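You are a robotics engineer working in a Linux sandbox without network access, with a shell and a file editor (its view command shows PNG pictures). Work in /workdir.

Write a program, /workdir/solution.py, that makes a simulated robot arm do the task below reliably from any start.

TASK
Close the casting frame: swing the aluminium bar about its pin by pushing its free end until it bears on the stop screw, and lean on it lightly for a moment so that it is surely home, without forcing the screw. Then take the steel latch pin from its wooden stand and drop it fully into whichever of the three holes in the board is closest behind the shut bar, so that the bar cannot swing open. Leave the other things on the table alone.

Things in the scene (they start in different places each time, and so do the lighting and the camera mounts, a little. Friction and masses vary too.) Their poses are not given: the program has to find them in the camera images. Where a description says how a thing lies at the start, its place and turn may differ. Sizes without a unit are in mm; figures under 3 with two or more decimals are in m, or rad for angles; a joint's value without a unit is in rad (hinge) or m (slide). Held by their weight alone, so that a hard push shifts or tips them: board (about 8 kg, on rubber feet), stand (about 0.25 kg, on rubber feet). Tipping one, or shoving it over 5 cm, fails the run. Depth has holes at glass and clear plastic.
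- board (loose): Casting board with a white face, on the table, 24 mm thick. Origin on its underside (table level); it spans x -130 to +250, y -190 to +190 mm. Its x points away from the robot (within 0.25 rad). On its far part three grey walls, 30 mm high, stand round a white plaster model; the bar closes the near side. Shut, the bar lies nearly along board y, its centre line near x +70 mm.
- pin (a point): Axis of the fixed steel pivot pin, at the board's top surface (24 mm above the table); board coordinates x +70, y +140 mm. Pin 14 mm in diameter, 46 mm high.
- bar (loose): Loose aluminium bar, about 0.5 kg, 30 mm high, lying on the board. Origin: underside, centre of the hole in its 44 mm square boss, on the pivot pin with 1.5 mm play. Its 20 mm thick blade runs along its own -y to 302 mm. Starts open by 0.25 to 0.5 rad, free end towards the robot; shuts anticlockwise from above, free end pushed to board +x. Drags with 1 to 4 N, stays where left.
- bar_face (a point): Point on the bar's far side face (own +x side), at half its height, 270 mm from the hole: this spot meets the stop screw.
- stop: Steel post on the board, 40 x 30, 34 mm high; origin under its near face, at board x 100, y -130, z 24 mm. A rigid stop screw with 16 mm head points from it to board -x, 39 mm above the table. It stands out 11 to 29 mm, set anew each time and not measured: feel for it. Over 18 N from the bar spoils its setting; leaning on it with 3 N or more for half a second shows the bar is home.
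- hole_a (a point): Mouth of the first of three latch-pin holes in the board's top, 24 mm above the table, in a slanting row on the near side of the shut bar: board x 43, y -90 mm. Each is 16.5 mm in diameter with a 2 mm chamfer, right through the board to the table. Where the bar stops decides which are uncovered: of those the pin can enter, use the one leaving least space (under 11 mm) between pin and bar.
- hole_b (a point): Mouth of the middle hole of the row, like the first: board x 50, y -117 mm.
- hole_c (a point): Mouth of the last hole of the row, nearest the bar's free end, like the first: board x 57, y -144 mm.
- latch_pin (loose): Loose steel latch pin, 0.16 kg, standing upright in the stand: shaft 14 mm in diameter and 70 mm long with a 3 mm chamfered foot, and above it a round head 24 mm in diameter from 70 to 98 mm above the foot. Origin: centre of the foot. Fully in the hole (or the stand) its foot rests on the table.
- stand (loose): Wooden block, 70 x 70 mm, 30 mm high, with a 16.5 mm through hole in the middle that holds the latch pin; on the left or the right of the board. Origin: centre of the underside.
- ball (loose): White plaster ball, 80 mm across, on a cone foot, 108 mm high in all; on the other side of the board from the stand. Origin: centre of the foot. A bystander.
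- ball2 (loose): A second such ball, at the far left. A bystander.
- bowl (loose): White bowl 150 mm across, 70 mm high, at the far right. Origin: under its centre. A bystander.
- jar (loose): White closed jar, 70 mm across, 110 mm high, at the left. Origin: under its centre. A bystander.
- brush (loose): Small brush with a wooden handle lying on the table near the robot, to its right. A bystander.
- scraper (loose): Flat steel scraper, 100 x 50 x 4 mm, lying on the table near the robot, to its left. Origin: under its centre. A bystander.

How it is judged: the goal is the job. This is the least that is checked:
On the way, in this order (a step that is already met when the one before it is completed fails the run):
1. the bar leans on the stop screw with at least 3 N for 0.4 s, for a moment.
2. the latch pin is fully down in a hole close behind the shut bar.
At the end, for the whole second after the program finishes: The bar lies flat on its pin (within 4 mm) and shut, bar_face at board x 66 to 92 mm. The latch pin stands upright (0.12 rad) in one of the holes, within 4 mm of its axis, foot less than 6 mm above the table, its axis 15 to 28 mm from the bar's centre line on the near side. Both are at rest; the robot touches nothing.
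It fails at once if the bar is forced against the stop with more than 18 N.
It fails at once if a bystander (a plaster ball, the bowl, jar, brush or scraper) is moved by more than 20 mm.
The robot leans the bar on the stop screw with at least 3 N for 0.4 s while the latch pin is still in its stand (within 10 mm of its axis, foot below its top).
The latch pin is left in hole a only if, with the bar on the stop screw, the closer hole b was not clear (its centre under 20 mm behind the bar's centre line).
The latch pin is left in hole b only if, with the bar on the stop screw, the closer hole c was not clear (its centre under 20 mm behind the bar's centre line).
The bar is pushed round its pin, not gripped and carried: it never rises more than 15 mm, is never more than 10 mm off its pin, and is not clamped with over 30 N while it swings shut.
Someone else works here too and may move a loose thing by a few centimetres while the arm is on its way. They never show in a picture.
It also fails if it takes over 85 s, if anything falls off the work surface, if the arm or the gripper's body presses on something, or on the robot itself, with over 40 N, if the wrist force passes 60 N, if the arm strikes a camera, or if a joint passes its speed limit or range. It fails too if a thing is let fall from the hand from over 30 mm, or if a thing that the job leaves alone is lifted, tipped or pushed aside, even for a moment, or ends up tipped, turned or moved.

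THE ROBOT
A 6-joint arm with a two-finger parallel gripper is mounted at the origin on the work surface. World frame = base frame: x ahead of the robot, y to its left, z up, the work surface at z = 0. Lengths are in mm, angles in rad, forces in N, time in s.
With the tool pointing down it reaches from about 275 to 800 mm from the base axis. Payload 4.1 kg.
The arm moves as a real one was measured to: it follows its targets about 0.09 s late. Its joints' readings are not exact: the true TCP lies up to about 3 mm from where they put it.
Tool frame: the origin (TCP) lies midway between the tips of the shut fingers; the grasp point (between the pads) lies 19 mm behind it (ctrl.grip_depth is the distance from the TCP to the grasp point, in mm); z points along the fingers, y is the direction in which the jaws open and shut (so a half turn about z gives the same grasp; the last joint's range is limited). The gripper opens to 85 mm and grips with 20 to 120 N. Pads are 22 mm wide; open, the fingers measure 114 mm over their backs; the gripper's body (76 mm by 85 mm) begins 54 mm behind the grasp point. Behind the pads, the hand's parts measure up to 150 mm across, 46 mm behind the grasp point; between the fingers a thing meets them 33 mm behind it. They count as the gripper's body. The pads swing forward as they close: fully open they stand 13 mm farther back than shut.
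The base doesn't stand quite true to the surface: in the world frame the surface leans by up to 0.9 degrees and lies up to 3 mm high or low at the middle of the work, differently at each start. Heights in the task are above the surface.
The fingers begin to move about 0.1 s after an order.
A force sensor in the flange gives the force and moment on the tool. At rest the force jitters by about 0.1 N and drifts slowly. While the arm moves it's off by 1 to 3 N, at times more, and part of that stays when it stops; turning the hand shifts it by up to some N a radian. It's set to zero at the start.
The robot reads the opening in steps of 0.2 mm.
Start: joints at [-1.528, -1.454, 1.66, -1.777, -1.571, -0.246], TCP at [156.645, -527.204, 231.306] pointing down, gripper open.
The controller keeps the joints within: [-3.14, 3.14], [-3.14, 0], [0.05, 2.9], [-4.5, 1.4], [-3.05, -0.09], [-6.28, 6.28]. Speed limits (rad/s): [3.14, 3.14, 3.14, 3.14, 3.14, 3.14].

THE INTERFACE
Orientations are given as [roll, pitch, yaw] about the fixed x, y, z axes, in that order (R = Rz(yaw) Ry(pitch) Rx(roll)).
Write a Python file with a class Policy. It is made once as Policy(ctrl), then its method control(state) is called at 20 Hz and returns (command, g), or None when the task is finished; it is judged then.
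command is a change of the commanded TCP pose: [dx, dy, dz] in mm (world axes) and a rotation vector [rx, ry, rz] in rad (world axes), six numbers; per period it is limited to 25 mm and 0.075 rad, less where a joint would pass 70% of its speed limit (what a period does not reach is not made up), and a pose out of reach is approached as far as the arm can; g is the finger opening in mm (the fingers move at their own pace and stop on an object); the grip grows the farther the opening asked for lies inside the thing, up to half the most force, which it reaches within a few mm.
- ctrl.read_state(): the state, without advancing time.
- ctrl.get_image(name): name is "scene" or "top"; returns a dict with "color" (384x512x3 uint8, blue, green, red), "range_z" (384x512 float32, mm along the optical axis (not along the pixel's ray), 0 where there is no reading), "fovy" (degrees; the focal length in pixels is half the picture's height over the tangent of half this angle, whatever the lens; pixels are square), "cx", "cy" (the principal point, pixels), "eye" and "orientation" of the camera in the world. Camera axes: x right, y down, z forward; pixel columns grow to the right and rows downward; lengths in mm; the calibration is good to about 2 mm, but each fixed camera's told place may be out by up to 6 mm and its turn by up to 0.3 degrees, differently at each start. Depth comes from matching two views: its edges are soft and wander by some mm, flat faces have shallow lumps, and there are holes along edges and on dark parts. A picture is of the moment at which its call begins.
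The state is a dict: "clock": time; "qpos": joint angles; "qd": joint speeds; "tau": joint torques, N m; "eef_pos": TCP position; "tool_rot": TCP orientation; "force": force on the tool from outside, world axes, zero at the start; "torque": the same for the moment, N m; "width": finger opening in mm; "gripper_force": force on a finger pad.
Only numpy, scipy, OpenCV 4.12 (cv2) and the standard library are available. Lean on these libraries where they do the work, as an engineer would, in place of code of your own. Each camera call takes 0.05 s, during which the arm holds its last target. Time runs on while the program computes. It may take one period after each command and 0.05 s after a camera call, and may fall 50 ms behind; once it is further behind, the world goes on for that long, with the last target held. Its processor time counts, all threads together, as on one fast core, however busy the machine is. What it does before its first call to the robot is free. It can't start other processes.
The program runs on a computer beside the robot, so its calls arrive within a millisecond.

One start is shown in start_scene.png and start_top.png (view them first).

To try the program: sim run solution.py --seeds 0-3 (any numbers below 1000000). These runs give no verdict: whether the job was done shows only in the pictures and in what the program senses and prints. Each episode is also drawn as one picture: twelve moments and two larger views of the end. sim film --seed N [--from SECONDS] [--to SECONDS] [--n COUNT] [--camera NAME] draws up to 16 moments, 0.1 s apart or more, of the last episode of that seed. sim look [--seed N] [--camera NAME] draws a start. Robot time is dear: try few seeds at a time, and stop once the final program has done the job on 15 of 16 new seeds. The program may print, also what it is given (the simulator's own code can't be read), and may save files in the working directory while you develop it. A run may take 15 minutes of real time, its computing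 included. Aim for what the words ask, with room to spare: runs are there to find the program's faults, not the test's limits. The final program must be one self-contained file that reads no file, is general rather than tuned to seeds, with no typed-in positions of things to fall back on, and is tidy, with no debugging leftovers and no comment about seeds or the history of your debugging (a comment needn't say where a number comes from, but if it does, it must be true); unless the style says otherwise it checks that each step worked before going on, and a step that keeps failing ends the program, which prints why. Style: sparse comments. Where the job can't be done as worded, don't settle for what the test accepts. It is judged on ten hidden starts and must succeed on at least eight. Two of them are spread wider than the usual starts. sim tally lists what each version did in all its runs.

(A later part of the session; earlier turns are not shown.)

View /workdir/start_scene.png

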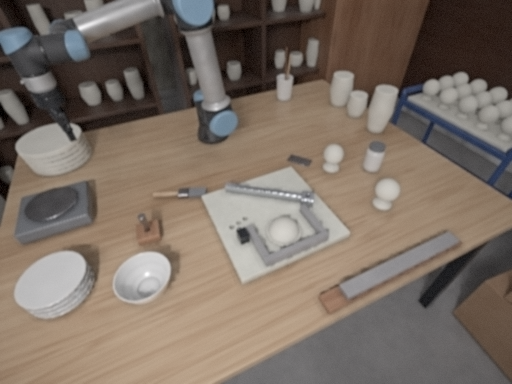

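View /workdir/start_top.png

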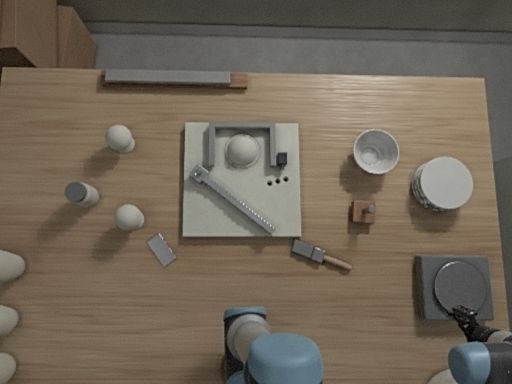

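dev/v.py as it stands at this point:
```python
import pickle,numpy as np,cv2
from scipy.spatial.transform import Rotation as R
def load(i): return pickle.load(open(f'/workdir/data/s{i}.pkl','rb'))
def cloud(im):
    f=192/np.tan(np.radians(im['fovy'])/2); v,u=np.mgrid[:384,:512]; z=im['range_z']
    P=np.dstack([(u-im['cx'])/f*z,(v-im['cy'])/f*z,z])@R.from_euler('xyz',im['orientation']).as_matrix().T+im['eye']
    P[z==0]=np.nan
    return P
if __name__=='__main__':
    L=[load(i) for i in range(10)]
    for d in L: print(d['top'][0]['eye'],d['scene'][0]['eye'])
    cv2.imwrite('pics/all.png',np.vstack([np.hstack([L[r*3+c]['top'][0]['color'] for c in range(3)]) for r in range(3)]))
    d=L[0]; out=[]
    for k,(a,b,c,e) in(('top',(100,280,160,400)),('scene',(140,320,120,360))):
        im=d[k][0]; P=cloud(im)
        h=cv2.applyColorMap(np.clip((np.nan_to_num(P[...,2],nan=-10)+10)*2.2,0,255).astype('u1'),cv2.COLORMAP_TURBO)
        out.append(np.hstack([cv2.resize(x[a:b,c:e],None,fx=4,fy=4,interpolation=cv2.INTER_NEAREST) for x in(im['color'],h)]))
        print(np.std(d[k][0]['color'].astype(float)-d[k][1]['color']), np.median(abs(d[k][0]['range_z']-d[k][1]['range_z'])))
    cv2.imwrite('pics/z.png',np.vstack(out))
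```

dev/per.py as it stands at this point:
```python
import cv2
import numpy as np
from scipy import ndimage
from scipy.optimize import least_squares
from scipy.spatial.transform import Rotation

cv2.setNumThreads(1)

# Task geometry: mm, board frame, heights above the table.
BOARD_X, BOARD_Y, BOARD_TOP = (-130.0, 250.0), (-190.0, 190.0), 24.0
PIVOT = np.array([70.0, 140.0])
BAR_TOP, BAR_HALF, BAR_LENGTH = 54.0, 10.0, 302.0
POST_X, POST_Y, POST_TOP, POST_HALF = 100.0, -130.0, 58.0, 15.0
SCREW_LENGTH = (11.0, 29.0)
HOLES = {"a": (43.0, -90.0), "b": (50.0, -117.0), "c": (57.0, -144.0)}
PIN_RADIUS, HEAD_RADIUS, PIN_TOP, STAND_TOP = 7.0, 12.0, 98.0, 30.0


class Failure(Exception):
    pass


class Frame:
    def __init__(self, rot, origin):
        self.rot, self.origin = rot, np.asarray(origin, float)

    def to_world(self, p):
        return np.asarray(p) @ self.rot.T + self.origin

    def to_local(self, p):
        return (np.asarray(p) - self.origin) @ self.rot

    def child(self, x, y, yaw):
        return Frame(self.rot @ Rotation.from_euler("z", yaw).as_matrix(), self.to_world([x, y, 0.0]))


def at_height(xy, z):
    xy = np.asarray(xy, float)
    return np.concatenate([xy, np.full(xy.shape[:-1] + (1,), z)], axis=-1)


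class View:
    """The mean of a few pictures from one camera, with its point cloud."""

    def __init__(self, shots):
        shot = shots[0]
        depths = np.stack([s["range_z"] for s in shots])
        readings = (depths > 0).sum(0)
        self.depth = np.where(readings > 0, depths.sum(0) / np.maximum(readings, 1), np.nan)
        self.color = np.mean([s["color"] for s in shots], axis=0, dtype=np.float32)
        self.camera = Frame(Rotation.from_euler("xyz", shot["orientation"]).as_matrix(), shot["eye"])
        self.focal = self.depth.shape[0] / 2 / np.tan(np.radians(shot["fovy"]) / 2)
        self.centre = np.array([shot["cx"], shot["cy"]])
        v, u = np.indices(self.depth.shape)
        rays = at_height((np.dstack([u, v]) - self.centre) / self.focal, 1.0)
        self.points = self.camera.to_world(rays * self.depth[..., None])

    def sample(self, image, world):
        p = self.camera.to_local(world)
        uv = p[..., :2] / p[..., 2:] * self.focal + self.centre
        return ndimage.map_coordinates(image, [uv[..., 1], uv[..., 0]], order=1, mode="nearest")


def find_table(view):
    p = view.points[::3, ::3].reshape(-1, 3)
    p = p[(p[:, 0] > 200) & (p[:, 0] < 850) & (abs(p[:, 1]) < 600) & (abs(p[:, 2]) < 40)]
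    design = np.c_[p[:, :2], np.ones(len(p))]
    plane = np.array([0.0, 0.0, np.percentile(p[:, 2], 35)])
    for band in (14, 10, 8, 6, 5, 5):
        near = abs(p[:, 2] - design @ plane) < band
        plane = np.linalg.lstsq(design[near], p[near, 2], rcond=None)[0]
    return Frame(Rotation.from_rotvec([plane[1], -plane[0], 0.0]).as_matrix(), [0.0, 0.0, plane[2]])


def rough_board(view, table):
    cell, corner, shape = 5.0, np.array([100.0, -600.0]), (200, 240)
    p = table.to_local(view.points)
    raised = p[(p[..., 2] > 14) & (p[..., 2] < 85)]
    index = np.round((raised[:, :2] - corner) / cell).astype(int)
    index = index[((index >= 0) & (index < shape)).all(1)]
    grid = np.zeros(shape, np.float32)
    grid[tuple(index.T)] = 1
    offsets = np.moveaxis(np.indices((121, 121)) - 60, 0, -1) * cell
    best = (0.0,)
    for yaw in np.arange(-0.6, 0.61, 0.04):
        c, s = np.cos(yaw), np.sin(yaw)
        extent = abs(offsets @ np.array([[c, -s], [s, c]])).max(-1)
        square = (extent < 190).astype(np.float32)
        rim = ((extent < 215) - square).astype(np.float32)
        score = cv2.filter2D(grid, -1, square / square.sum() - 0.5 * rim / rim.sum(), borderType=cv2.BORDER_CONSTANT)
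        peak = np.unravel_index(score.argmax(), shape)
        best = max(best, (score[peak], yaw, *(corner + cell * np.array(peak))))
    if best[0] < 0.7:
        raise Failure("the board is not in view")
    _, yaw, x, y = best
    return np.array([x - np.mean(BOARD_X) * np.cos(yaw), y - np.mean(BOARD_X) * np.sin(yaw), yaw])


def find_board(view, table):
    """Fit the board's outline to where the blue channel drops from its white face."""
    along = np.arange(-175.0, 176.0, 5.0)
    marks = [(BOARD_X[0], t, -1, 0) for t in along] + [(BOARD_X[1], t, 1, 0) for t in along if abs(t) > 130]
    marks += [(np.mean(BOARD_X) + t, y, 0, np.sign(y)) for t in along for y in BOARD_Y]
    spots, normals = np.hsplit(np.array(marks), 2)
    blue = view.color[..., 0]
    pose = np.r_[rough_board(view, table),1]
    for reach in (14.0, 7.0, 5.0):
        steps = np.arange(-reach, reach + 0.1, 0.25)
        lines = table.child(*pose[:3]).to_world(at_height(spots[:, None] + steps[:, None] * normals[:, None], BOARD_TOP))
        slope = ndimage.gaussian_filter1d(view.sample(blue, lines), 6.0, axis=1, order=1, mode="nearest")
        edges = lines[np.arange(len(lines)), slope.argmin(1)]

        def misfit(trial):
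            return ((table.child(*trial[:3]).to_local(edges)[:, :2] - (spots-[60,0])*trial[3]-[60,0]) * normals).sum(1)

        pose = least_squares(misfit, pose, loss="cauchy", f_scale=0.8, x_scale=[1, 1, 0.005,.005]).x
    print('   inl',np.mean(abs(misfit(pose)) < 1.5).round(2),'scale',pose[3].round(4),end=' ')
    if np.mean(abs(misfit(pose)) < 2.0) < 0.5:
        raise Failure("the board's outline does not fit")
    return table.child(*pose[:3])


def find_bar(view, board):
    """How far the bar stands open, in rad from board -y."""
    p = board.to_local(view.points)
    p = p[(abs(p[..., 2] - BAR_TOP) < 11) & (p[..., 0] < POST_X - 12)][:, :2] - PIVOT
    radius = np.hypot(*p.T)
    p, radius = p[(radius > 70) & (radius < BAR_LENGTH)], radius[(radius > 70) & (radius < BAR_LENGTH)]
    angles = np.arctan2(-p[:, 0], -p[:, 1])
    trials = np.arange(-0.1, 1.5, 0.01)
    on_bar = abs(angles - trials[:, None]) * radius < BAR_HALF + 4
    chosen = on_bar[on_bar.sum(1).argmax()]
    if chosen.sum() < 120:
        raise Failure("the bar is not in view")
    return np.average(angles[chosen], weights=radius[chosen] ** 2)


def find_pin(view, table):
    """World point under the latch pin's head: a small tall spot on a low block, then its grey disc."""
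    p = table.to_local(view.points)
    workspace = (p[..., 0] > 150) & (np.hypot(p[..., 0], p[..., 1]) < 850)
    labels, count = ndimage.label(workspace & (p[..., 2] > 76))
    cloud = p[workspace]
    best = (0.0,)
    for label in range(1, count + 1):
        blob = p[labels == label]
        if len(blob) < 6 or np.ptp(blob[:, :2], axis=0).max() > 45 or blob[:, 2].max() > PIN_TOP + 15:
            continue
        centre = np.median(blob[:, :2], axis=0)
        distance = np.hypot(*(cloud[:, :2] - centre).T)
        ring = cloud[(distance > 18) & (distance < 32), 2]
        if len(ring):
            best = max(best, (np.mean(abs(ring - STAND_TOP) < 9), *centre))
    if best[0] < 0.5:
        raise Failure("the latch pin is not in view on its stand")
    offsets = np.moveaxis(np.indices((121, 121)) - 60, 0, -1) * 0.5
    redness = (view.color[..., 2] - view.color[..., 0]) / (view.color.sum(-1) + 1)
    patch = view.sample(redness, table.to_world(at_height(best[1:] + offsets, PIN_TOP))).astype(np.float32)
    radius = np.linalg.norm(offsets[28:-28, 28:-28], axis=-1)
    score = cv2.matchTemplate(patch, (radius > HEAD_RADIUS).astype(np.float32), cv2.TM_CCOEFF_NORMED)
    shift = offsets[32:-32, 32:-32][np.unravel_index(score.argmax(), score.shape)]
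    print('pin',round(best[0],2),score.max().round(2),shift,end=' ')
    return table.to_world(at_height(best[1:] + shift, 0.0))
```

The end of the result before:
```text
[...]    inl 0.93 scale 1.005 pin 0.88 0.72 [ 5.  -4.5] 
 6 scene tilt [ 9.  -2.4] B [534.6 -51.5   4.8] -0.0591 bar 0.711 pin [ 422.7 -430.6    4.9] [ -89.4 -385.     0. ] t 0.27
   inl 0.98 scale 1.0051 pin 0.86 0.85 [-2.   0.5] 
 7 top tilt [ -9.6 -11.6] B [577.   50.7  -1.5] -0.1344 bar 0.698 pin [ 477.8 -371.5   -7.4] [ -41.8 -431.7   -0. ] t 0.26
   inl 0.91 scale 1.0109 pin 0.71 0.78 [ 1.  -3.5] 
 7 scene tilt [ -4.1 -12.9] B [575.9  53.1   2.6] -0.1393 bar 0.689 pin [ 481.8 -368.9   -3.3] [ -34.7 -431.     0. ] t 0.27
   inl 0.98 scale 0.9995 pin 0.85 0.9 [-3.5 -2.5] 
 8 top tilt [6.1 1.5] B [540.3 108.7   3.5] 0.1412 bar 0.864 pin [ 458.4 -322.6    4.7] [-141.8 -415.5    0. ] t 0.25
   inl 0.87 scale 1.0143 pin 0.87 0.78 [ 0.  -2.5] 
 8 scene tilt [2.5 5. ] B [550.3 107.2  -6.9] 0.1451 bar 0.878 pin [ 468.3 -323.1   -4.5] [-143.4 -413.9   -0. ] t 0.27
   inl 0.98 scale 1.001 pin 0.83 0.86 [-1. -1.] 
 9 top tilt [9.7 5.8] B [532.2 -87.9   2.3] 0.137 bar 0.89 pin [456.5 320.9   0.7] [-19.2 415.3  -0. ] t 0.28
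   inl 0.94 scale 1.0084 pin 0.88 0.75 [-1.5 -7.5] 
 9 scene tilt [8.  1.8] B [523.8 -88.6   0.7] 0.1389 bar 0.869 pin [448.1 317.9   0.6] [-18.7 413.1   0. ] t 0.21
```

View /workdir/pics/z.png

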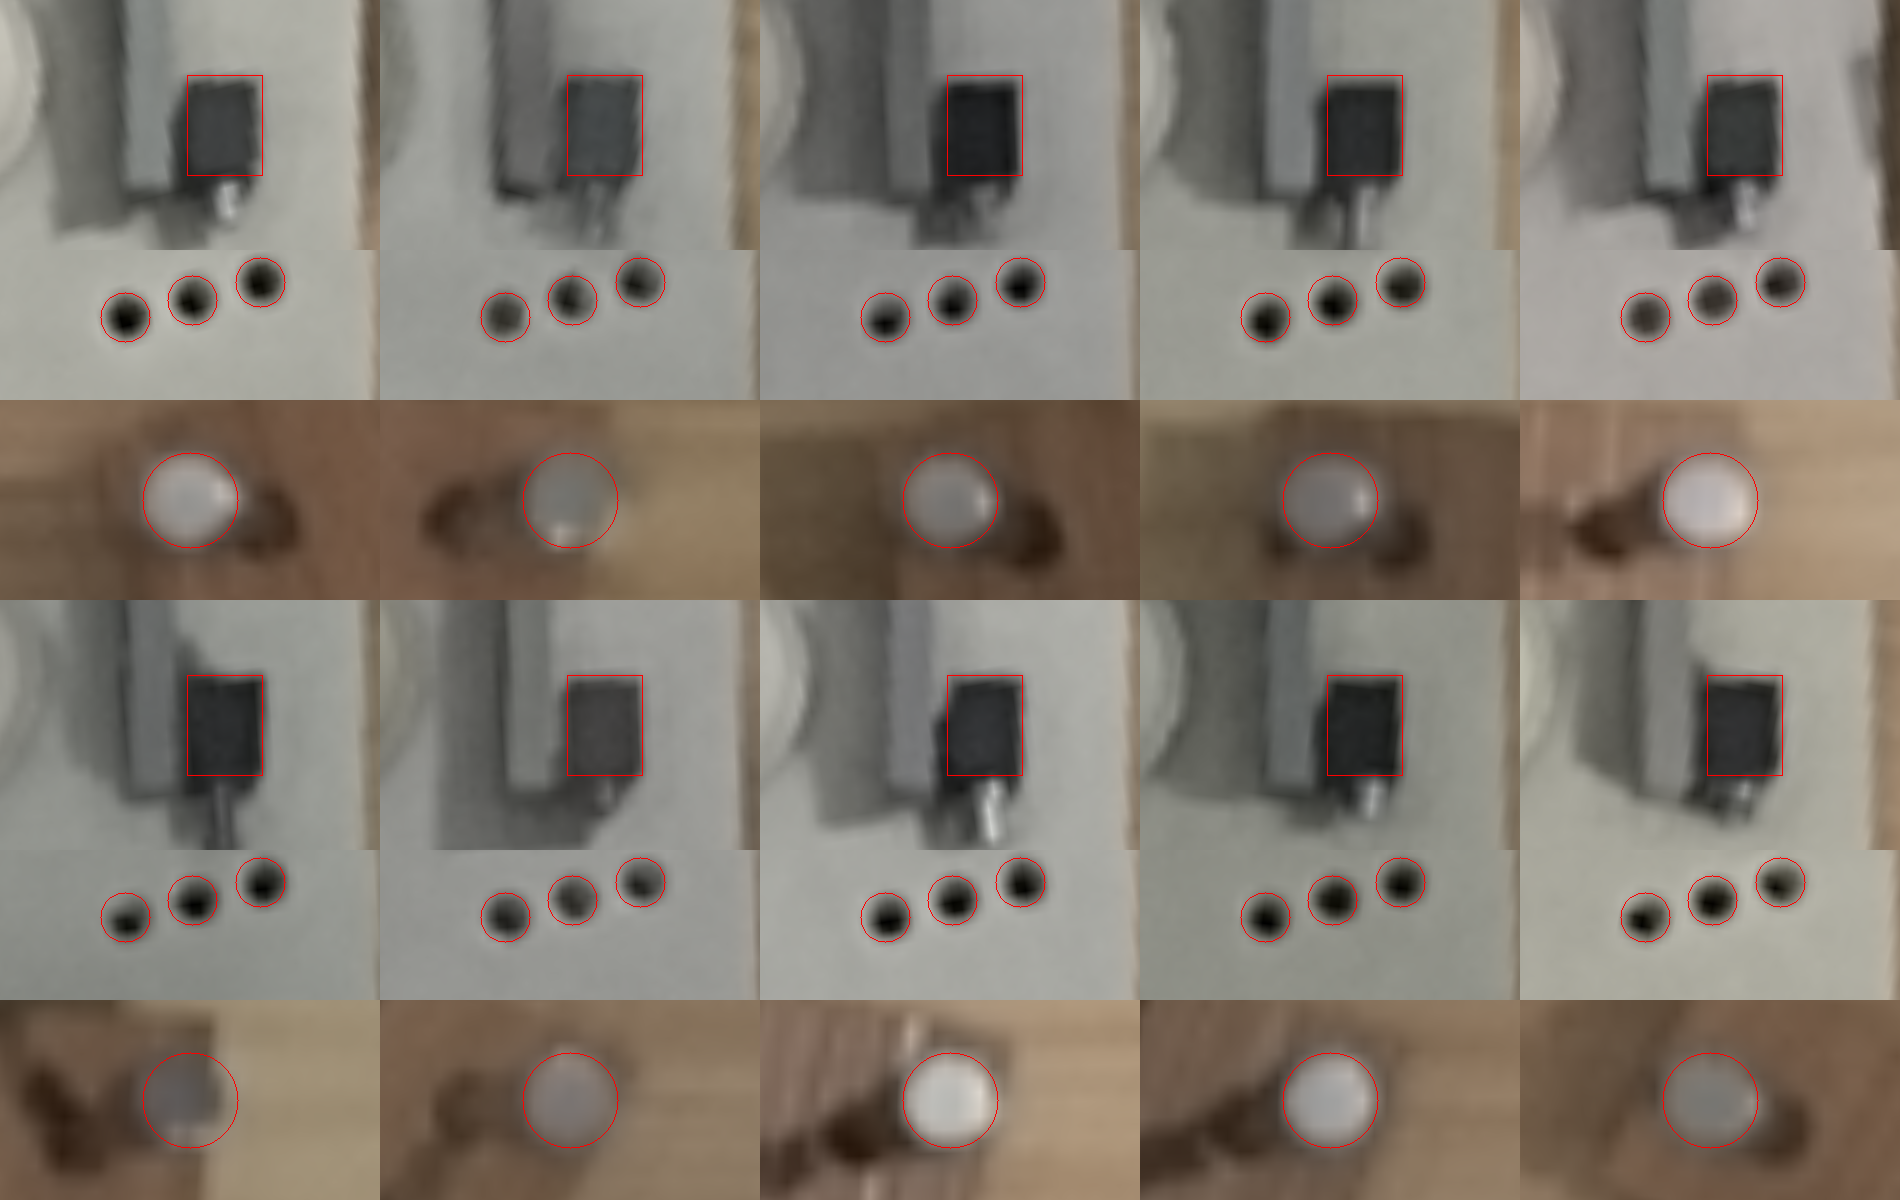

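```bash
cd /workdir; python3 - <<'E'
s=open('dev/per.py').read()
s=s.replace('''    def sample(self, image''','''    def rescale(self, factor):
        self.points = self.camera.origin + (self.points - self.camera.origin) * factor

    def sample(self, image''')
s=s.replace('''def find_board(view, table):
    """Fit the board's outline to where the blue channel drops from its white face."""''','''def fit_outline(view, table, pose):
    """Fit the board's x, y, yaw and apparent size to where blue drops off its white face."""''')
s=s.replace("    pose = np.r_[rough_board(view, table),1]\n","    middle = np.array([np.mean(BOARD_X), 0.0])\n")
s=s.replace('''            return ((table.child(*trial[:3]).to_local(edges)[:, :2] - (spots-[60,0])*trial[3]-[60,0]) * normals).sum(1)''','''            outline = middle + (spots - middle) * trial[3]
            return ((table.child(*trial[:3]).to_local(edges)[:, :2] - outline) * normals).sum(1)''')
s=s.replace("0.005,.005]","0.005, 0.005]")
s=''.join(l for l in s.splitlines(True) if 'print(' not in l)
s=s.replace('''    return table.child(*pose[:3])
''','''    return pose


def find_board(view):
    """Table and board frames. The board's known size corrects the view's depth scale."""
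    table = find_table(view)
    pose = fit_outline(view, table, np.r_[rough_board(view, table), 1.0])
    view.rescale(1 / pose[3])
    table = find_table(view)
    pose = fit_outline(view, table, np.r_[pose[:3], 1.0])
    return table, table.child(*pose[:3])
''')
open('dev/per.py','w').write(s)
E
cat > dev/exp_tail.py <<'E'

import pickle
class Policy:
    def __init__(s, ctrl):
        s.ctrl=ctrl; s.job=None; s.log=[]; s.tag=''; s.g=0.
    def control(s, st):
        s.st=st
        if s.job is None:
            s.cmd=st['eef_pos'].copy(); s.rot=Rotation.from_euler('xyz',st['tool_rot']); s.job=s.run()
        out=next(s.job,None)
        s.log.append((s.tag,st,s.cmd.copy()))
        if out is None: pickle.dump((s.log,s.B.rot,s.B.origin,s.pics),open('/workdir/data/exp.pkl','wb'))
        return out
    def step(s,d=np.zeros(3),r=np.zeros(3)):
        s.cmd=s.cmd+d; s.rot=Rotation.from_rotvec(r)*s.rot
        yield np.r_[d,r],s.g
    def wait(s,t):
        for _ in range(round(t*20)): yield from s.step()
    def move(s,p,rot=None,v=250):
        d=p-s.cmd; r=np.zeros(3) if rot is None else (rot*s.rot.inv()).as_rotvec()
        n=int(20*max(np.linalg.norm(d)/v,np.linalg.norm(r)/.8,np.sqrt(np.linalg.norm(d)/150)))+1
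        for w in np.diff(.5-.5*np.cos(np.linspace(0,np.pi,n+1))): yield from s.step(d*w,r*w)
    def feel(s,u,v,dist,thr=5):
        yield from s.wait(.4); f0=s.st['force']; u=s.B.rot@np.array(u,float)
        for _ in range(int(dist/v*20)):
            yield from s.step(u*v/20)
            if -(s.st['force']-f0)@u>thr: break
        yield from s.wait(.6)
        print(s.tag,s.B.to_local(s.st['eef_pos']).round(2),s.B.to_local(s.cmd).round(2),(s.st['force']-f0).round(1),s.st['clock'])
        for _ in range(20): yield from s.step(-u*.1)
        s.tag=''
        s.pics.append([s.ctrl.get_image('scene'),s.ctrl.get_image('top')])
    def run(s):
        v=View([s.ctrl.get_image('top') for _ in range(3)]); T,B=find_board(v); a=find_bar(v,B); s.B=B; W=B.to_world
        s.pics=[[s.ctrl.get_image('scene'),s.ctrl.get_image('top')]]
        rot=Rotation.from_matrix(B.rot)*Rotation.from_euler('x',np.pi)
        yield from s.move(W([120,-130,160]),rot)
        yield from s.move(W([120,-130,70]))
        s.tag='top'; yield from s.feel([0,0,-1],5,25)
        z=B.to_local(s.cmd)[2]-2
        yield from s.move(W([120,-168,z+6]));yield from s.move(W([120,-168,z-6]))
        s.tag='side'; yield from s.feel([0,1,0],5,30)
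        y=B.to_local(s.cmd)[1]+25
        yield from s.move(W([120,y-26,z+6]));yield from s.move(W([165,y,z+6]));yield from s.move(W([165,y,z-6]))
        s.tag='far'; yield from s.feel([-1,0,0],5,30)
        x=B.to_local(s.cmd)[0]-2-51
        yield from s.move(W([x+54,y,z+6]));yield from s.move(W([x-16,y,z+6]));yield from s.move(W([x-16,y,z-6]))
        s.tag='near'; yield from s.feel([1,0,0],3,30)
        x=B.to_local(s.cmd)[0]+2+11
        B=s.B=Frame(B.rot,W([x-100,y+130,z-58])); W=B.to_world; print('off',x-100,y+130,z-58)
        def arc(a,z):
            F=B.child(*PIVOT,-a); return F.to_world([-21,-270,z]),Rotation.from_matrix(F.rot)*Rotation.from_euler('x',np.pi)
        yield from s.move(W([85,-130,85])); yield from s.move(*arc(a+.07,85)); yield from s.move(*arc(a+.07,33)); yield from s.wait(.5)
        s.tag='arc'
        for w in .5-.5*np.cos(np.linspace(0,np.pi,110)):
            p,r=arc(a+.07+w*(.048-a-.07),33); yield from s.step(p-s.cmd,(r*s.rot.inv()).as_rotvec())
        s.tag='stop'; yield from s.feel([1,0,0],3,30,5)
        yield from s.move(s.cmd+[-5,0,100])
        s.pics.append([s.ctrl.get_image('scene'),s.ctrl.get_image('top')])
E
cat dev/per.py dev/exp_tail.py > dev/exp.py; sim run dev/exp.py --seeds 0; python3 -c "import matplotlib"
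```

```text
seed 0: ran (45.97 s, 0.27 s of it while the program computed)
  peaks (forces smoothed over 0.04 s; joint_speed as a share of its limit): {'wrist_N': 9.61, 'joint_speed': 0.35}
  printed:
    top [ 120.06 -130.02   55.05] [ 120.  -130.    54.5] [-3.9  2.6  7.1] 7.8167
    side [ 120.08 -152.94   48.69] [ 120.  -152.    48.5] [-1.2 -6.5 -0.7] 13.9667
    far [ 149.59 -129.02   48.62] [ 149.  -129.    48.5] [ 9.4 -2.3 -4. ] 20.4667
    near [  88.19 -128.99   48.44] [  88.6 -129.    48.5] [-6.8  2.   3.2] 26.0667
    off -0.3999999999973767 0.9999999999990052 -3.499999999999801
    stop [  53.77 -128.73   33.  ] [  54.22 -128.68   33.  ] [-7.   2.8  4.1] 42.6167
seed 0 drawn, picture: /workdir/pics/film_11_0.png
1 run
Traceback (most recent call last):
  File "<string>", line 1, in <module>
    import matplotlib
ModuleNotFoundError: No module named 'matplotlib'
```

```bash
cd /workdir; cat > dev/l.py <<'E'
import pickle,numpy as np
np.set_printoptions(precision=2,suppress=True,linewidth=200)
log,Rb,o,pics=pickle.load(open('data/exp.pkl','rb'))
for tag in('top','side','near','arc','stop'):
    L=[l for l in log if l[0]==tag]; print(tag,len(L))
    idx=range(0,len(L),4) if tag=='arc' else list(range(6,len(L)-42,6))+list(range(len(L)-42,len(L)-26))+list(range(len(L)-26,len(L),3))
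    for i in idx:
        _,st,c=L[i]; print(i,(c-o)@Rb,(st['eef_pos']-o)@Rb,st['force']@Rb,st['torque']@Rb)
E
python3 dev/l.py
```

View /workdir/pics/film_11_0.png

```text
top 102
6 [ 120.4 -131.    73.5] [ 120.42 -131.01   73.5 ] [-5.29 -2.99 -0.16] [-0.12  0.15  0.04]
12 [ 120.4  -131.     72.25] [ 120.4  -130.99   72.9 ] [-4.84 -2.7  -0.33] [-0.1   0.14  0.04]
18 [ 120.4  -131.     70.75] [ 120.42 -131.     71.41] [-5.16 -3.37 -0.28] [-0.11  0.16  0.04]
24 [ 120.4  -131.     69.25] [ 120.42 -131.01   69.9 ] [-4.87 -2.75 -0.07] [-0.11  0.16  0.03]
30 [ 120.4  -131.     67.75] [ 120.43 -131.     68.43] [-5.15 -3.47  0.33] [-0.11  0.18  0.03]
36 [ 120.4  -131.     66.25] [ 120.41 -131.01   66.88] [-5.12 -3.48  0.09] [-0.13  0.16  0.03]
42 [ 120.4  -131.     64.75] [ 120.41 -130.98   65.4 ] [-4.82 -2.79 -0.08] [-0.12  0.18  0.03]
48 [ 120.4  -131.     63.25] [ 120.41 -131.     63.91] [-4.92 -2.66 -0.49] [-0.11  0.16  0.03]
54 [ 120.4  -131.     61.75] [ 120.42 -131.01   62.43] [-4.77 -2.63 -0.39] [-0.1   0.15  0.02]
60 [ 120.4  -131.     60.25] [ 120.39 -131.     60.9 ] [-4.99 -2.64 -0.05] [-0.11  0.18  0.03]
61 [ 120.4 -131.    60. ] [ 120.4  -131.01   60.64] [-4.96 -2.67 -0.19] [-0.09  0.17  0.05]
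62 [ 120.4  -131.     59.75] [ 120.39 -131.     60.41] [-5.06 -2.46 -0.35] [-0.1   0.18  0.04]
63 [ 120.4 -131.    59.5] [ 120.41 -131.02   60.15] [-5.33 -2.34 -0.25] [-0.1   0.18  0.04]
64 [ 120.4  -131.     59.25] [ 120.4  -131.01   59.89] [-5.4 -2.5  0. ] [-0.09  0.17  0.03]
65 [ 120.4 -131.    59. ] [ 120.42 -131.01   59.68] [-5.48 -2.68 -0.05] [-0.1   0.18  0.04]
66 [ 120.4  -131.     58.75] [ 120.41 -131.     59.4 ] [-5.35 -2.55 -0.24] [-0.11  0.16  0.02]
67 [ 120.4 -131.    58.5] [ 120.41 -131.     59.16] [-5.36 -2.63 -0.11] [-0.11  0.19  0.05]
68 [ 120.4  -131.     58.25] [ 120.42 -131.01   58.91] [-5.36 -2.46 -0.01] [-0.09  0.17  0.05]
69 [ 120.4 -131.    58. ] [ 120.4  -131.01   58.66] [-6.12 -2.19  3.39] [-0.03  0.41  0.03]
70 [ 120.4 -131.    58. ] [ 120.44 -131.02   58.58] [-8.29 -1.94  5.23] [0.05 0.96 0.03]
71 [ 120.4 -131.    58. ] [ 120.47 -131.04   58.56] [-9.7  -1.72  7.16] [0.1  1.29 0.04]
72 [ 120.4 -131.    58. ] [ 120.46 -131.03   58.56] [-9.5  -1.83  7.2 ] [0.1  1.34 0.03]
73 [ 120.4 -131.    58. ] [ 120.45 -131.02   58.55] [-9.57 -1.63  6.92] [0.08 1.32 0.03]
74 [ 120.4 -131.    58. ] [ 120.47 -131.03   58.56] [-9.6  -1.78  6.75] [0.09 1.33 0.04]
75 [ 120.4 -131.    58. ] [ 120.46 -131.04   58.57] [-9.3  -2.02  7.01] [0.09 1.31 0.03]
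76 [ 120.4 -131.    58. ] [ 120.45 -131.02   58.55] [-9.3  -1.85  6.91] [0.08 1.31 0.03]
79 [ 120.4 -131.    58. ] [ 120.46 -131.02   58.57] [-9.3  -1.71  6.6 ] [0.09 1.31 0.05]
82 [ 120.4 -131.    58.1] [ 120.46 -131.02   58.55] [-9.38 -1.54  6.96] [0.09 1.31 0.04]
85 [ 120.4 -131.    58.4] [ 120.44 -131.03   58.59] [-8.05 -2.09  4.47] [0.02 0.93 0.05]
88 [ 120.4 -131.    58.7] [ 120.41 -131.01   58.66] [-6.24 -2.17  1.63] [-0.06  0.46  0.04]
91 [ 120.4 -131.    59. ] [ 120.41 -131.03   58.78] [-5.2  -2.22  0.  ] [-0.09  0.18  0.04]
94 [ 120.4 -131.    59.3] [ 120.4  -131.01   59.06] [-5.16 -2.5   0.17] [-0.1   0.16  0.04]
97 [ 120.4 -131.    59.6] [ 120.42 -131.02   59.36] [-4.99 -2.39  0.14] [-0.08  0.17  0.04]
100 [ 120.4 -131.    59.9] [ 120.41 -131.     59.64] [-5.   -2.7   0.14] [-0.09  0.15  0.04]
side 104
6 [ 120.4 -169.    52. ] [ 120.41 -169.02   52.  ] [-4.69 -3.4   0.81] [-0.12  0.16  0.04]
12 [ 120.4  -167.75   52.  ] [ 120.41 -168.41   52.02] [-4.95 -3.38  0.82] [-0.12  0.16  0.02]
18 [ 120.4  -166.25   52.  ] [ 120.4  -166.91   52.01] [-4.45 -2.99  0.63] [-0.11  0.15  0.03]
24 [ 120.4  -164.75   52.  ] [ 120.41 -165.4    52.03] [-4.93 -2.78  0.32] [-0.1   0.16  0.03]
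30 [ 120.4  -163.25   52.  ] [ 120.4  -163.89   52.01] [-5.35 -3.23 -0.27] [-0.13  0.18  0.04]
36 [ 120.4  -161.75   52.  ] [ 120.4 -162.4   52. ] [-5.23 -2.92 -0.46] [-0.13  0.18  0.03]
42 [ 120.4  -160.25   52.  ] [ 120.4  -160.91   52.01] [-5.06 -3.3  -0.41] [-0.12  0.15  0.03]
48 [ 120.4  -158.75   52.  ] [ 120.41 -159.39   52.02] [-4.61 -3.13 -0.66] [-0.11  0.14  0.03]
54 [ 120.4  -157.25   52.  ] [ 120.48 -158.05   52.17] [-5.1  -3.6   0.84] [-0.36  0.17  0.05]
60 [ 120.4  -155.75   52.  ] [ 120.47 -156.57   52.15] [-4.63 -3.57  1.04] [-0.32  0.17  0.03]
62 [ 120.4  -155.25   52.  ] [ 120.48 -156.06   52.18] [-4.61 -3.74  1.1 ] [-0.34  0.13  0.04]
63 [ 120.4 -155.    52. ] [ 120.49 -155.8    52.19] [-4.64 -3.93  0.96] [-0.33  0.14  0.04]
64 [ 120.4  -154.75   52.  ] [ 120.5  -155.54   52.19] [-4.41 -4.1   1.42] [-0.34  0.13  0.04]
65 [ 120.4 -154.5   52. ] [ 120.48 -155.31   52.17] [-4.08 -3.87  1.1 ] [-0.36  0.14  0.03]
66 [ 120.4  -154.25   52.  ] [ 120.49 -155.07   52.18] [-4.09 -3.66  1.27] [-0.34  0.13  0.04]
67 [ 120.4 -154.    52. ] [ 120.49 -154.82   52.18] [-4.41 -3.81  1.23] [-0.34  0.15  0.04]
68 [ 120.4  -153.75   52.  ] [ 120.49 -154.56   52.17] [-4.67 -3.69  1.44] [-0.35  0.16  0.04]
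69 [ 120.4 -153.5   52. ] [ 120.48 -154.32   52.17] [-4.51 -4.03  1.29] [-0.38  0.15  0.02]
70 [ 120.4  -153.25   52.  ] [ 120.49 -154.14   52.18] [-4.51 -5.84  0.66] [-0.83  0.11  0.05]
71 [ 120.4 -153.    52. ] [ 120.47 -154.08   52.16] [-4.13 -7.5   0.51] [-1.21  0.07  0.05]
72 [ 120.4 -153.    52. ] [ 120.48 -154.     52.18] [-4.5  -8.52  0.39] [-1.55  0.03  0.06]
73 [ 120.4 -153.    52. ] [ 120.47 -153.93   52.18] [-4.5  -9.57  0.07] [-1.84  0.02  0.07]
74 [ 120.4 -153.    52. ] [ 120.49 -153.91   52.19] [-4.48 -9.57 -0.13] [-1.9   0.01  0.07]
75 [ 120.4 -153.    52. ] [ 120.47 -153.93   52.18] [-4.47 -9.55  0.3 ] [-1.87  0.02  0.08]
76 [ 120.4 -153.    52. ] [ 120.47 -153.94   52.18] [-4.77 -9.71  0.11] [-1.86  0.02  0.09]
77 [ 120.4 -153.    52. ] [ 120.48 -153.94   52.19] [-4.44 -9.55  0.21] [-1.85  0.04  0.08]
78 [ 120.4 -153.    52. ] [ 120.47 -153.93   52.18] [-4.33 -9.52  0.05] [-1.84  0.01  0.06]
81 [ 120.4 -153.    52. ] [ 120.47 -153.94   52.17] [-4.24 -9.63  0.13] [-1.85  0.    0.08]
84 [ 120.4 -153.1   52. ] [ 120.48 -153.94   52.19] [-4.54 -9.8   0.13] [-1.84  0.01  0.07]
87 [ 120.4 -153.4   52. ] [ 120.48 -154.06   52.19] [-4.39 -9.26  0.42] [-1.68  0.05  0.07]
90 [ 120.4 -153.7   52. ] [ 120.48 -154.15   52.19] [-5.16 -7.79  0.8 ] [-1.28  0.11  0.06]
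93 [ 120.4 -154.    52. ] [ 120.47 -154.22   52.19] [-5.03 -5.64  1.17] [-0.85  0.16  0.08]
96 [ 120.4 -154.3   52. ] [ 120.47 -154.31   52.18] [-5.1  -4.62  1.55] [-0.45  0.21  0.07]
99 [ 120.4 -154.6   52. ] [ 120.49 -154.41   52.2 ] [-5.15 -3.16  1.54] [-0.04  0.21  0.05]
102 [ 120.4 -154.9   52. ] [ 120.49 -154.53   52.17] [-5.32 -1.88  1.37] [0.23 0.21 0.04]
near 84
6 [  82.4 -130.    52. ] [  82.4  -129.99   52.  ] [-4.69 -3.1   0.31] [-0.11  0.15  0.04]
12 [  83.15 -130.     52.  ] [  82.77 -130.01   52.  ] [-4.89 -3.23  0.31] [-0.1   0.17  0.04]
18 [  84.05 -130.     52.  ] [  83.66 -130.     52.01] [-4.96 -3.38  0.2 ] [-0.12  0.16  0.04]
24 [  84.95 -130.     52.  ] [  84.55 -129.98   52.  ] [-5.04 -3.13 -0.36] [-0.13  0.17  0.03]
30 [  85.85 -130.     52.  ] [  85.47 -130.     52.01] [-4.58 -3.11 -0.04] [-0.14  0.13  0.02]
36 [  86.75 -130.     52.  ] [  86.38 -130.     52.01] [-5.26 -2.91 -0.03] [-0.11  0.18  0.04]
42 [  87.65 -130.     52.  ] [  87.27 -129.99   52.03] [-5.49 -2.77  0.17] [-0.1   0.18  0.05]
43 [  87.8 -130.    52. ] [  87.42 -129.99   52.01] [-5.34 -2.8   0.1 ] [-0.11  0.17  0.04]
44 [  87.95 -130.     52.  ] [  87.56 -130.     51.99] [-5.18 -2.79 -0.03] [-0.11  0.17  0.04]
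45 [  88.1 -130.    52. ] [  87.72 -130.     52.02] [-5.28 -3.26 -0.11] [-0.1   0.18  0.04]
46 [  88.25 -130.     52.  ] [  87.86 -130.02   52.  ] [-5.23 -2.85 -0.41] [-0.11  0.17  0.05]
47 [  88.4 -130.    52. ] [  88.01 -130.02   52.  ] [-5.22 -2.99 -0.09] [-0.11  0.17  0.04]
48 [  88.55 -130.     52.  ] [  88.18 -130.01   52.03] [-5.2  -3.19 -0.52] [-0.1   0.18  0.04]
49 [  88.7 -130.    52. ] [  88.33 -130.     52.03] [-5.35 -2.85 -0.23] [-0.12  0.19  0.06]
50 [  88.85 -130.     52.  ] [  88.4  -130.03   51.97] [-6.99 -2.83  0.41] [-0.12  0.61  0.06]
51 [  89. -130.   52.] [  88.46 -130.     51.94] [-8.21 -2.63  1.41] [-0.07  0.99  0.04]
52 [  89. -130.   52.] [  88.52 -130.01   51.94] [-9.89 -2.67  2.23] [-0.07  1.41  0.06]
53 [  89. -130.   52.] [  88.55 -130.01   51.93] [-11.36  -2.47   2.89] [-0.05  1.8   0.07]
54 [  89. -130.   52.] [  88.58 -129.98   51.94] [-11.6   -2.85   2.87] [-0.05  1.87  0.05]
55 [  89. -130.   52.] [  88.6  -130.02   51.95] [-11.62  -2.72   3.07] [-0.05  1.9   0.04]
56 [  89. -130.   52.] [  88.59 -130.01   51.94] [-11.59  -2.75   3.19] [-0.06  1.88  0.06]
57 [  89. -130.   52.] [  88.59 -129.99   51.95] [-12.08  -2.43   3.04] [-0.05  1.9   0.05]
58 [  89. -130.   52.] [  88.6  -130.     51.96] [-11.63  -2.76   3.2 ] [-0.05  1.9   0.04]
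61 [  89. -130.   52.] [  88.59 -130.01   51.96] [-11.79  -2.58   3.08] [-0.05  1.9   0.04]
64 [  88.9 -130.    52. ] [  88.59 -129.99   51.94] [-11.69  -2.79   3.36] [-0.05  1.89  0.06]
67 [  88.6 -130.    52. ] [  88.53 -130.04   51.96] [-10.07  -2.94   1.95] [-0.11  1.39  0.05]
70 [  88.3 -130.    52. ] [  88.42 -130.06   51.99] [-6.92 -3.64  0.44] [-0.21  0.61  0.02]
73 [  88. -130.   52.] [  88.25 -130.02   52.01] [-5.54 -3.03 -0.13] [-0.12  0.16  0.04]
76 [  87.7 -130.    52. ] [  87.96 -130.01   52.02] [-5.28 -3.21 -0.35] [-0.14  0.17  0.04]
79 [  87.4 -130.    52. ] [  87.67 -130.01   52.01] [-5.04 -3.46 -0.17] [-0.14  0.16  0.04]
82 [  87.1 -130.    52. ] [  87.36 -130.02   52.01] [-5.36 -3.35 -0.28] [-0.15  0.17  0.03]
arc 110
0 [-143.89  -26.11   33.  ] [-143.9   -26.11   33.  ] [-1.15  0.17 -0.46] [-0.01  0.05  0.  ]
4 [-143.45  -26.67   33.  ] [-143.81  -26.25   33.01] [-1.18  0.4  -0.17] [-0.01  0.05  0.02]
8 [-142.15  -28.33   33.  ] [-143.06  -27.17   33.01] [-0.75  0.37 -0.36] [ 0.01  0.03 -0.  ]
12 [-139.97  -31.04   33.  ] [-141.44  -29.2    33.02] [-1.59  0.19  0.25] [-0.    0.05 -0.01]
16 [-136.9   -34.74   33.  ] [-138.96  -32.28   33.01] [-1.75  0.07  0.69] [-0.01  0.06  0.03]
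20 [-132.93  -39.33   33.  ] [-135.56  -36.3    33.01] [-1.89 -0.19 -0.12] [-0.    0.06  0.01]
24 [-128.05  -44.71   33.  ] [-131.27  -41.19   33.01] [-1.27  0.45 -1.02] [ 0.01  0.04 -0.  ]
28 [-122.27  -50.72   33.  ] [-126.11  -46.75   32.99] [-3.42  0.74  0.38] [0.09 0.19 0.02]
32 [-115.6   -57.22   33.  ] [-119.99  -52.96   33.  ] [-2.37  0.61  0.46] [0.09 0.18 0.03]
36 [-108.06  -64.05   33.  ] [-113.04  -59.59   32.97] [-2.81  0.41 -0.28] [0.08 0.17 0.03]
40 [-99.72 -71.04  33.  ] [-105.2   -66.48   32.99] [-3.32  0.3   0.16] [0.04 0.21 0.03]
44 [-90.64 -78.03  33.  ] [-96.57 -73.5   33.  ] [-3.18 -0.14  0.73] [0.05 0.21 0.01]
48 [-80.92 -84.86  33.  ] [-87.26 -80.47  33.01] [-4.52 -0.32  0.79] [0.05 0.29 0.03]
52 [-70.69 -91.4   33.  ] [-77.32 -87.22  33.03] [-3.62 -0.89  0.39] [0.01 0.25 0.02]
56 [-60.09 -97.52  33.  ] [-66.95 -93.64  33.04] [-4.34 -0.83  0.53] [0.01 0.32 0.02]
60 [ -49.28 -103.13   33.  ] [-56.28 -99.56  33.01] [-4.4  -0.65  1.15] [0.01 0.29 0.03]
64 [ -38.43 -108.16   33.  ] [ -45.42 -104.97   33.02] [-3.59 -0.48  0.56] [-0.    0.27  0.01]
68 [ -27.72 -112.57   33.  ] [ -34.61 -109.8    33.03] [-5.38 -1.07  0.72] [-0.01  0.31  0.03]
72 [ -17.34 -116.34   33.  ] [ -23.99 -113.98   33.03] [-4.36 -1.59  0.97] [-0.03  0.29  0.03]
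76 [  -7.48 -119.5    33.  ] [ -13.81 -117.51   33.01] [-5.16 -1.81  1.46] [-0.03  0.33  0.04]
80 [   1.71 -122.06   33.  ] [  -4.15 -120.4    33.02] [-5.26 -1.6   0.17] [-0.02  0.32  0.02]
84 [  10.07 -124.1    33.  ] [   4.74 -122.83   33.02] [-4.81 -1.92  0.63] [-0.05  0.28  0.03]
88 [  17.44 -125.67   33.  ] [  12.78 -124.72   33.03] [-5.12 -2.08  0.66] [-0.06  0.33  0.02]
92 [  23.7  -126.83   33.  ] [  19.77 -126.13   33.04] [-5.4  -1.28  1.83] [-0.03  0.31  0.05]
96 [  28.77 -127.66   33.  ] [  25.62 -127.16   33.03] [-5.52 -1.91  0.5 ] [-0.07  0.31  0.02]
100 [  32.54 -128.21   33.  ] [  30.21 -127.88   33.01] [-5.43 -2.27  0.11] [-0.08  0.32  0.03]
104 [  34.98 -128.54   33.  ] [  33.51 -128.34   33.03] [-5.65 -2.91  0.64] [-0.11  0.32  0.05]
108 [  36.03 -128.68   33.  ] [  35.46 -128.63   33.03] [-5.88 -3.3   0.61] [-0.11  0.32  0.03]
stop 161
6 [  36.07 -128.68   33.  ] [  36.06 -128.68   33.02] [-5.58 -2.94  0.5 ] [-0.11  0.33  0.03]
12 [  36.82 -128.68   33.  ] [  36.42 -128.72   33.04] [-5.29 -3.03  0.81] [-0.13  0.34  0.05]
18 [  37.72 -128.68   33.  ] [  37.33 -128.73   33.04] [-5.61 -2.78  0.41] [-0.13  0.35  0.05]
24 [  38.62 -128.68   33.  ] [  38.21 -128.7    33.02] [-5.97 -3.04  0.4 ] [-0.14  0.34  0.05]
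30 [  39.52 -128.68   33.  ] [  39.11 -128.71   33.03] [-5.47 -2.65  0.55] [-0.12  0.33  0.04]
36 [  40.42 -128.68   33.  ] [  40.01 -128.7    33.03] [-5.51 -3.07  1.06] [-0.13  0.31  0.04]
42 [  41.32 -128.68   33.  ] [  40.94 -128.71   33.05] [-5.34 -3.3   0.98] [-0.15  0.31  0.04]
48 [  42.22 -128.68   33.  ] [  41.82 -128.71   33.04] [-5.76 -3.23  0.77] [-0.15  0.34  0.04]
54 [  43.12 -128.68   33.  ] [  42.73 -128.7    33.05] [-4.98 -3.32  0.67] [-0.15  0.32  0.04]
60 [  44.02 -128.68   33.  ] [  43.62 -128.71   33.05] [-5.01 -2.9   0.98] [-0.15  0.31  0.02]
66 [  44.92 -128.68   33.  ] [  44.53 -128.71   33.06] [-5.24 -2.88  0.64] [-0.15  0.3   0.03]
72 [  45.82 -128.68   33.  ] [  45.4  -128.72   33.02] [-5.8  -2.11  0.61] [-0.12  0.34  0.03]
78 [  46.72 -128.68   33.  ] [  46.3  -128.69   33.03] [-5.57 -2.44  0.69] [-0.14  0.33  0.03]
84 [  47.62 -128.68   33.  ] [  47.22 -128.69   33.05] [-5.82 -2.31  0.93] [-0.11  0.34  0.04]
90 [  48.52 -128.68   33.  ] [  48.1  -128.72   33.02] [-5.79 -2.22  0.32] [-0.13  0.35  0.03]
96 [  49.42 -128.68   33.  ] [  49.01 -128.71   33.03] [-5.6  -2.15  0.84] [-0.12  0.35  0.06]
102 [  50.32 -128.68   33.  ] [  49.93 -128.72   33.05] [-5.78 -1.76  0.89] [-0.12  0.34  0.04]
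108 [  51.22 -128.68   33.  ] [  50.82 -128.73   33.05] [-6.23 -1.99  0.93] [-0.13  0.36  0.05]
114 [  52.12 -128.68   33.  ] [  51.72 -128.71   33.04] [-5.82 -1.9   0.72] [-0.11  0.34  0.05]
119 [  52.87 -128.68   33.  ] [  52.48 -128.72   33.04] [-5.85 -1.88  0.47] [-0.11  0.34  0.05]
120 [  53.02 -128.68   33.  ] [  52.62 -128.71   33.02] [-5.68 -1.98  0.81] [-0.1   0.33  0.04]
121 [  53.17 -128.68   33.  ] [  52.76 -128.71   33.04] [-5.8  -1.97  0.43] [-0.11  0.33  0.05]
122 [  53.32 -128.68   33.  ] [  52.92 -128.7    33.06] [-5.71 -1.85  0.4 ] [-0.1   0.34  0.04]
123 [  53.47 -128.68   33.  ] [  53.06 -128.7    33.02] [-5.73 -1.67  0.37] [-0.1   0.35  0.04]
124 [  53.62 -128.68   33.  ] [  53.22 -128.7    33.04] [-6.2  -1.88  0.68] [-0.12  0.34  0.03]
125 [  53.77 -128.68   33.  ] [  53.38 -128.7    33.05] [-5.9  -2.28  0.51] [-0.11  0.35  0.04]
126 [  53.92 -128.68   33.  ] [  53.48 -128.72   33.03] [-7.34 -1.92  1.55] [-0.1   0.67  0.06]
127 [  54.07 -128.68   33.  ] [  53.56 -128.71   33.02] [-8.36 -2.16  2.12] [-0.09  1.01  0.05]
128 [  54.22 -128.68   33.  ] [  53.63 -128.74   33.01] [-9.65 -2.2   3.13] [-0.08  1.38  0.06]
129 [  54.22 -128.68   33.  ] [  53.68 -128.69   32.98] [-11.13  -1.83   3.48] [-0.06  1.76  0.08]
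130 [  54.22 -128.68   33.  ] [  53.76 -128.72   33.01] [-12.56  -1.61   4.65] [-0.05  2.1   0.06]
131 [  54.22 -128.68   33.  ] [  53.78 -128.7    32.98] [-12.98  -2.     4.61] [-0.04  2.21  0.07]
132 [  54.22 -128.68   33.  ] [  53.75 -128.71   32.97] [-12.98  -2.05   4.73] [-0.05  2.22  0.06]
133 [  54.22 -128.68   33.  ] [  53.77 -128.7    32.98] [-13.2   -1.85   4.57] [-0.07  2.22  0.08]
134 [  54.22 -128.68   33.  ] [  53.77 -128.72   33.  ] [-12.96  -1.92   4.75] [-0.06  2.21  0.07]
135 [  54.22 -128.68   33.  ] [  53.76 -128.72   32.99] [-12.91  -2.06   4.45] [-0.04  2.22  0.08]
138 [  54.22 -128.68   33.  ] [  53.78 -128.7    33.01] [-13.03  -1.93   4.78] [-0.06  2.22  0.07]
141 [  54.12 -128.68   33.  ] [  53.77 -128.73   33.  ] [-13.04  -1.99   4.56] [-0.04  2.21  0.08]
144 [  53.82 -128.68   33.  ] [  53.69 -128.75   33.  ] [-10.88  -2.17   3.52] [-0.13  1.71  0.06]
147 [  53.52 -128.68   33.  ] [  53.57 -128.78   33.02] [-8.21 -2.87  1.89] [-0.22  0.99  0.07]
150 [  53.22 -128.68   33.  ] [  53.4  -128.78   33.02] [-5.92 -2.68  0.52] [-0.23  0.39  0.03]
153 [  52.92 -128.68   33.  ] [  53.17 -128.68   33.01] [-4.83 -2.28 -0.04] [-0.08  0.16  0.06]
156 [  52.62 -128.68   33.  ] [  52.87 -128.7    33.  ] [-4.91 -1.94 -0.35] [-0.08  0.17  0.04]
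159 [  52.32 -128.68   33.  ] [  52.58 -128.69   33.  ] [-4.96 -1.97 -0.32] [-0.08  0.16  0.03]
```

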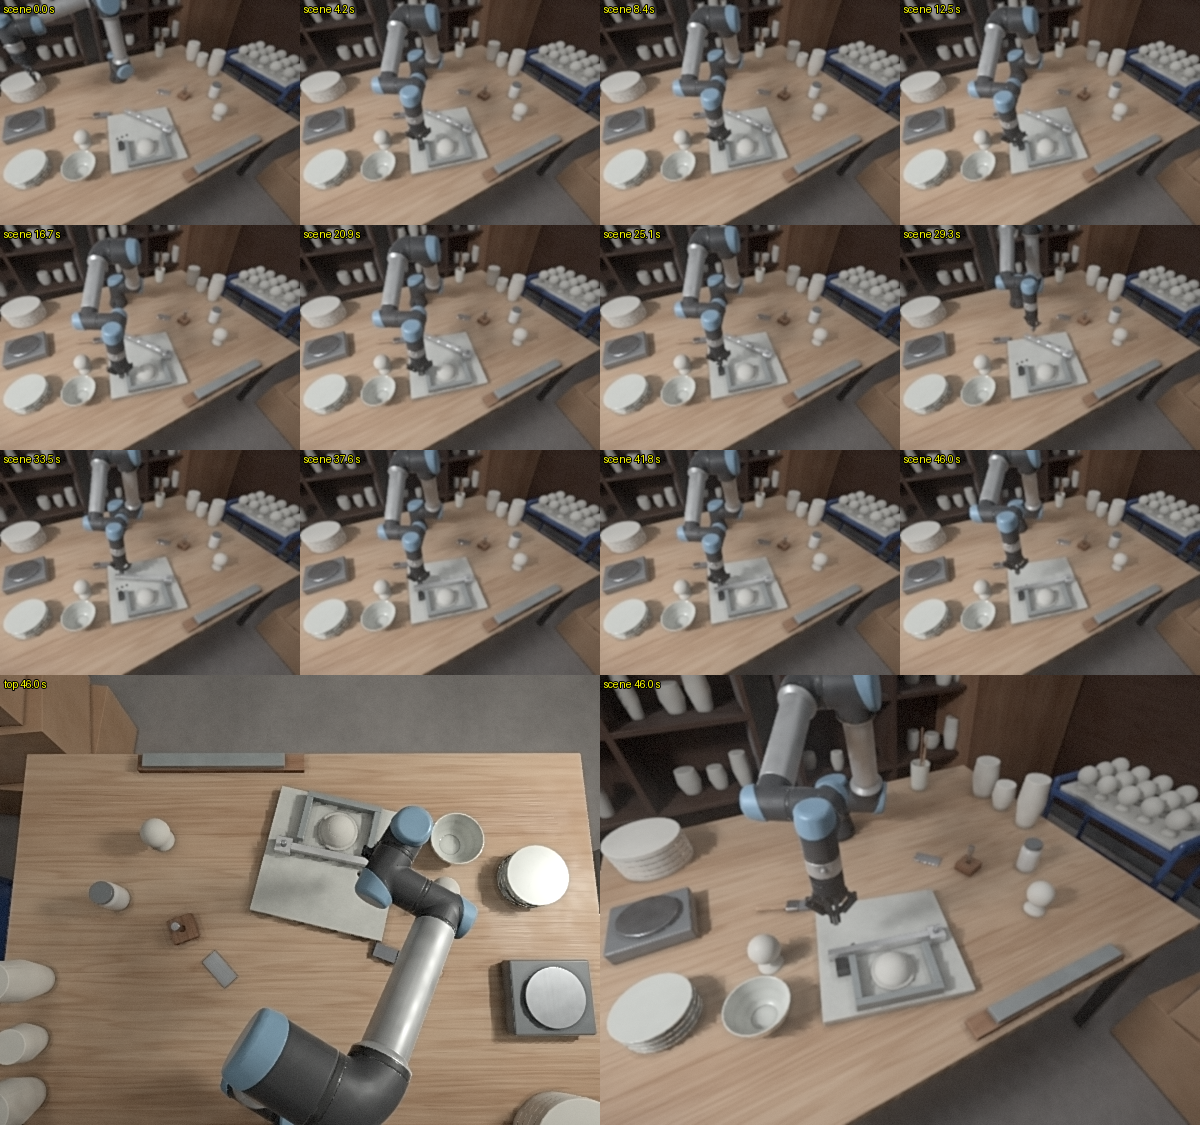

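```bash
cd /workdir; cat > dev/t2.py <<'E'
from per import *
import pickle
from v import load
log,Rb,o,pics=pickle.load(open('/workdir/data/exp.pkl','rb'))
B=Frame(Rb,o); ref=View(load(0)['scene'][:2]); T=find_table(ref)
p=B.to_local(ref.points); h=T.to_local(ref.points)[...,2]
on=(abs(p[...,0]-60)<205)&(abs(p[...,1])<205)
bar=(p[...,0]<95)&(p[...,0]>-240)&(abs(p[...,1])<190)&(h>38)&(h<75)
board=on&(h>16)&~ndimage.binary_dilation(bar,iterations=4)
pin=(np.hypot(p[...,0]+226,p[...,1]-355)<60)&(h>20)
for sc,tp in pics:
    v=View([sc]); gone=v.depth-ref.depth>18
    print([(m.sum(),(gone&m).sum()) for m in(board,bar,pin)], np.nanstd((v.depth-ref.depth)[board&(abs(v.depth-ref.depth)<15)]))
for sh in((0,3),(3,0),(0,-3),(-3,0)):
    gone=np.roll(View([pics[0][0]]).depth,sh,(0,1))-ref.depth>18
    print(sh,[(gone&m).sum() for m in(board,bar,pin)])
for i in range(10):
    d=load(i); v=View(d['top']);T,B=find_board(v); s=View(d['scene']); T2,B2=find_board(s)
    print(B.origin.round(1),(B2.origin-B.origin).round(1),B.to_local(find_pin(v,T)).round(1),B2.to_local(find_pin(s,T2)).round(1))
E
python3 dev/t2.py
```

```text
[(np.int64(9587), np.int64(0)), (np.int64(778), np.int64(0)), (np.int64(226), np.int64(0))] 2.3452023959611012
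[(np.int64(9587), np.int64(2)), (np.int64(778), np.int64(1)), (np.int64(226), np.int64(0))] 2.984664386569727
[(np.int64(9587), np.int64(1)), (np.int64(778), np.int64(0)), (np.int64(226), np.int64(5))] 2.940104991486089
[(np.int64(9587), np.int64(1)), (np.int64(778), np.int64(0)), (np.int64(226), np.int64(1))] 2.8680813035542894
[(np.int64(9587), np.int64(1)), (np.int64(778), np.int64(5)), (np.int64(226), np.int64(0))] 2.8623658654838438
[(np.int64(9587), np.int64(2)), (np.int64(778), np.int64(458)), (np.int64(226), np.int64(3))] 3.154026507476006
[(np.int64(9587), np.int64(0)), (np.int64(778), np.int64(421)), (np.int64(226), np.int64(0))] 3.2398983962641004
(0, 3) [np.int64(347), np.int64(35), np.int64(31)]
(3, 0) [np.int64(731), np.int64(367), np.int64(58)]
(0, -3) [np.int64(312), np.int64(108), np.int64(48)]
(-3, 0) [np.int64(0), np.int64(1), np.int64(5)]
[577.8 -56.9   6.7] [-3.6 -2.6  4.9] [-226.5  355.3    0. ] [-220.4  351.     0. ]
[545.5 -40.5  -1.3] [  8.1 -10.6   0.9] [-214.  -362.8    0. ] [-210.7 -362.6    0. ]
[606.   47.3   4.7] [-1.8 -1.8  1. ] [-124.8  328.8    0. ] [-113.5  317.6    0. ]
[567.7 -67.9   1.7] [4.8 0.7 0.2] [-36.  404.8   0. ] [-31.4 390.9   0. ]
[575.8 -56.8   1.5] [ 4.7 -0.5  8.9] [ -37.1 -367.5    0. ] [ -26.6 -364.     0. ]
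[589.6 -21.   -1.3] [ 3.7 -4.   3.5] [ -26.7 -399.3   -0. ] [ -22.1 -397.7    0. ]
[527.3 -52.1   6.4] [10.  -0.7  2.2] [ -97.7 -383.    -0. ] [ -87.6 -383.    -0. ]
[575.3  50.6   4.5] [ 6.  -1.5  6. ] [ -41.3 -429.6   -0. ] [ -32.  -426.2   -0. ]
[540.4 108.7   3. ] [18.3 -7.5  0.6] [-141.9 -415.7   -0. ] [-139.2 -408.5    0. ]
[532.  -87.8   3.5] [-3.3 -2.6  3.4] [-19.2 414.6   0. ] [-17.  408.3  -0. ]
```

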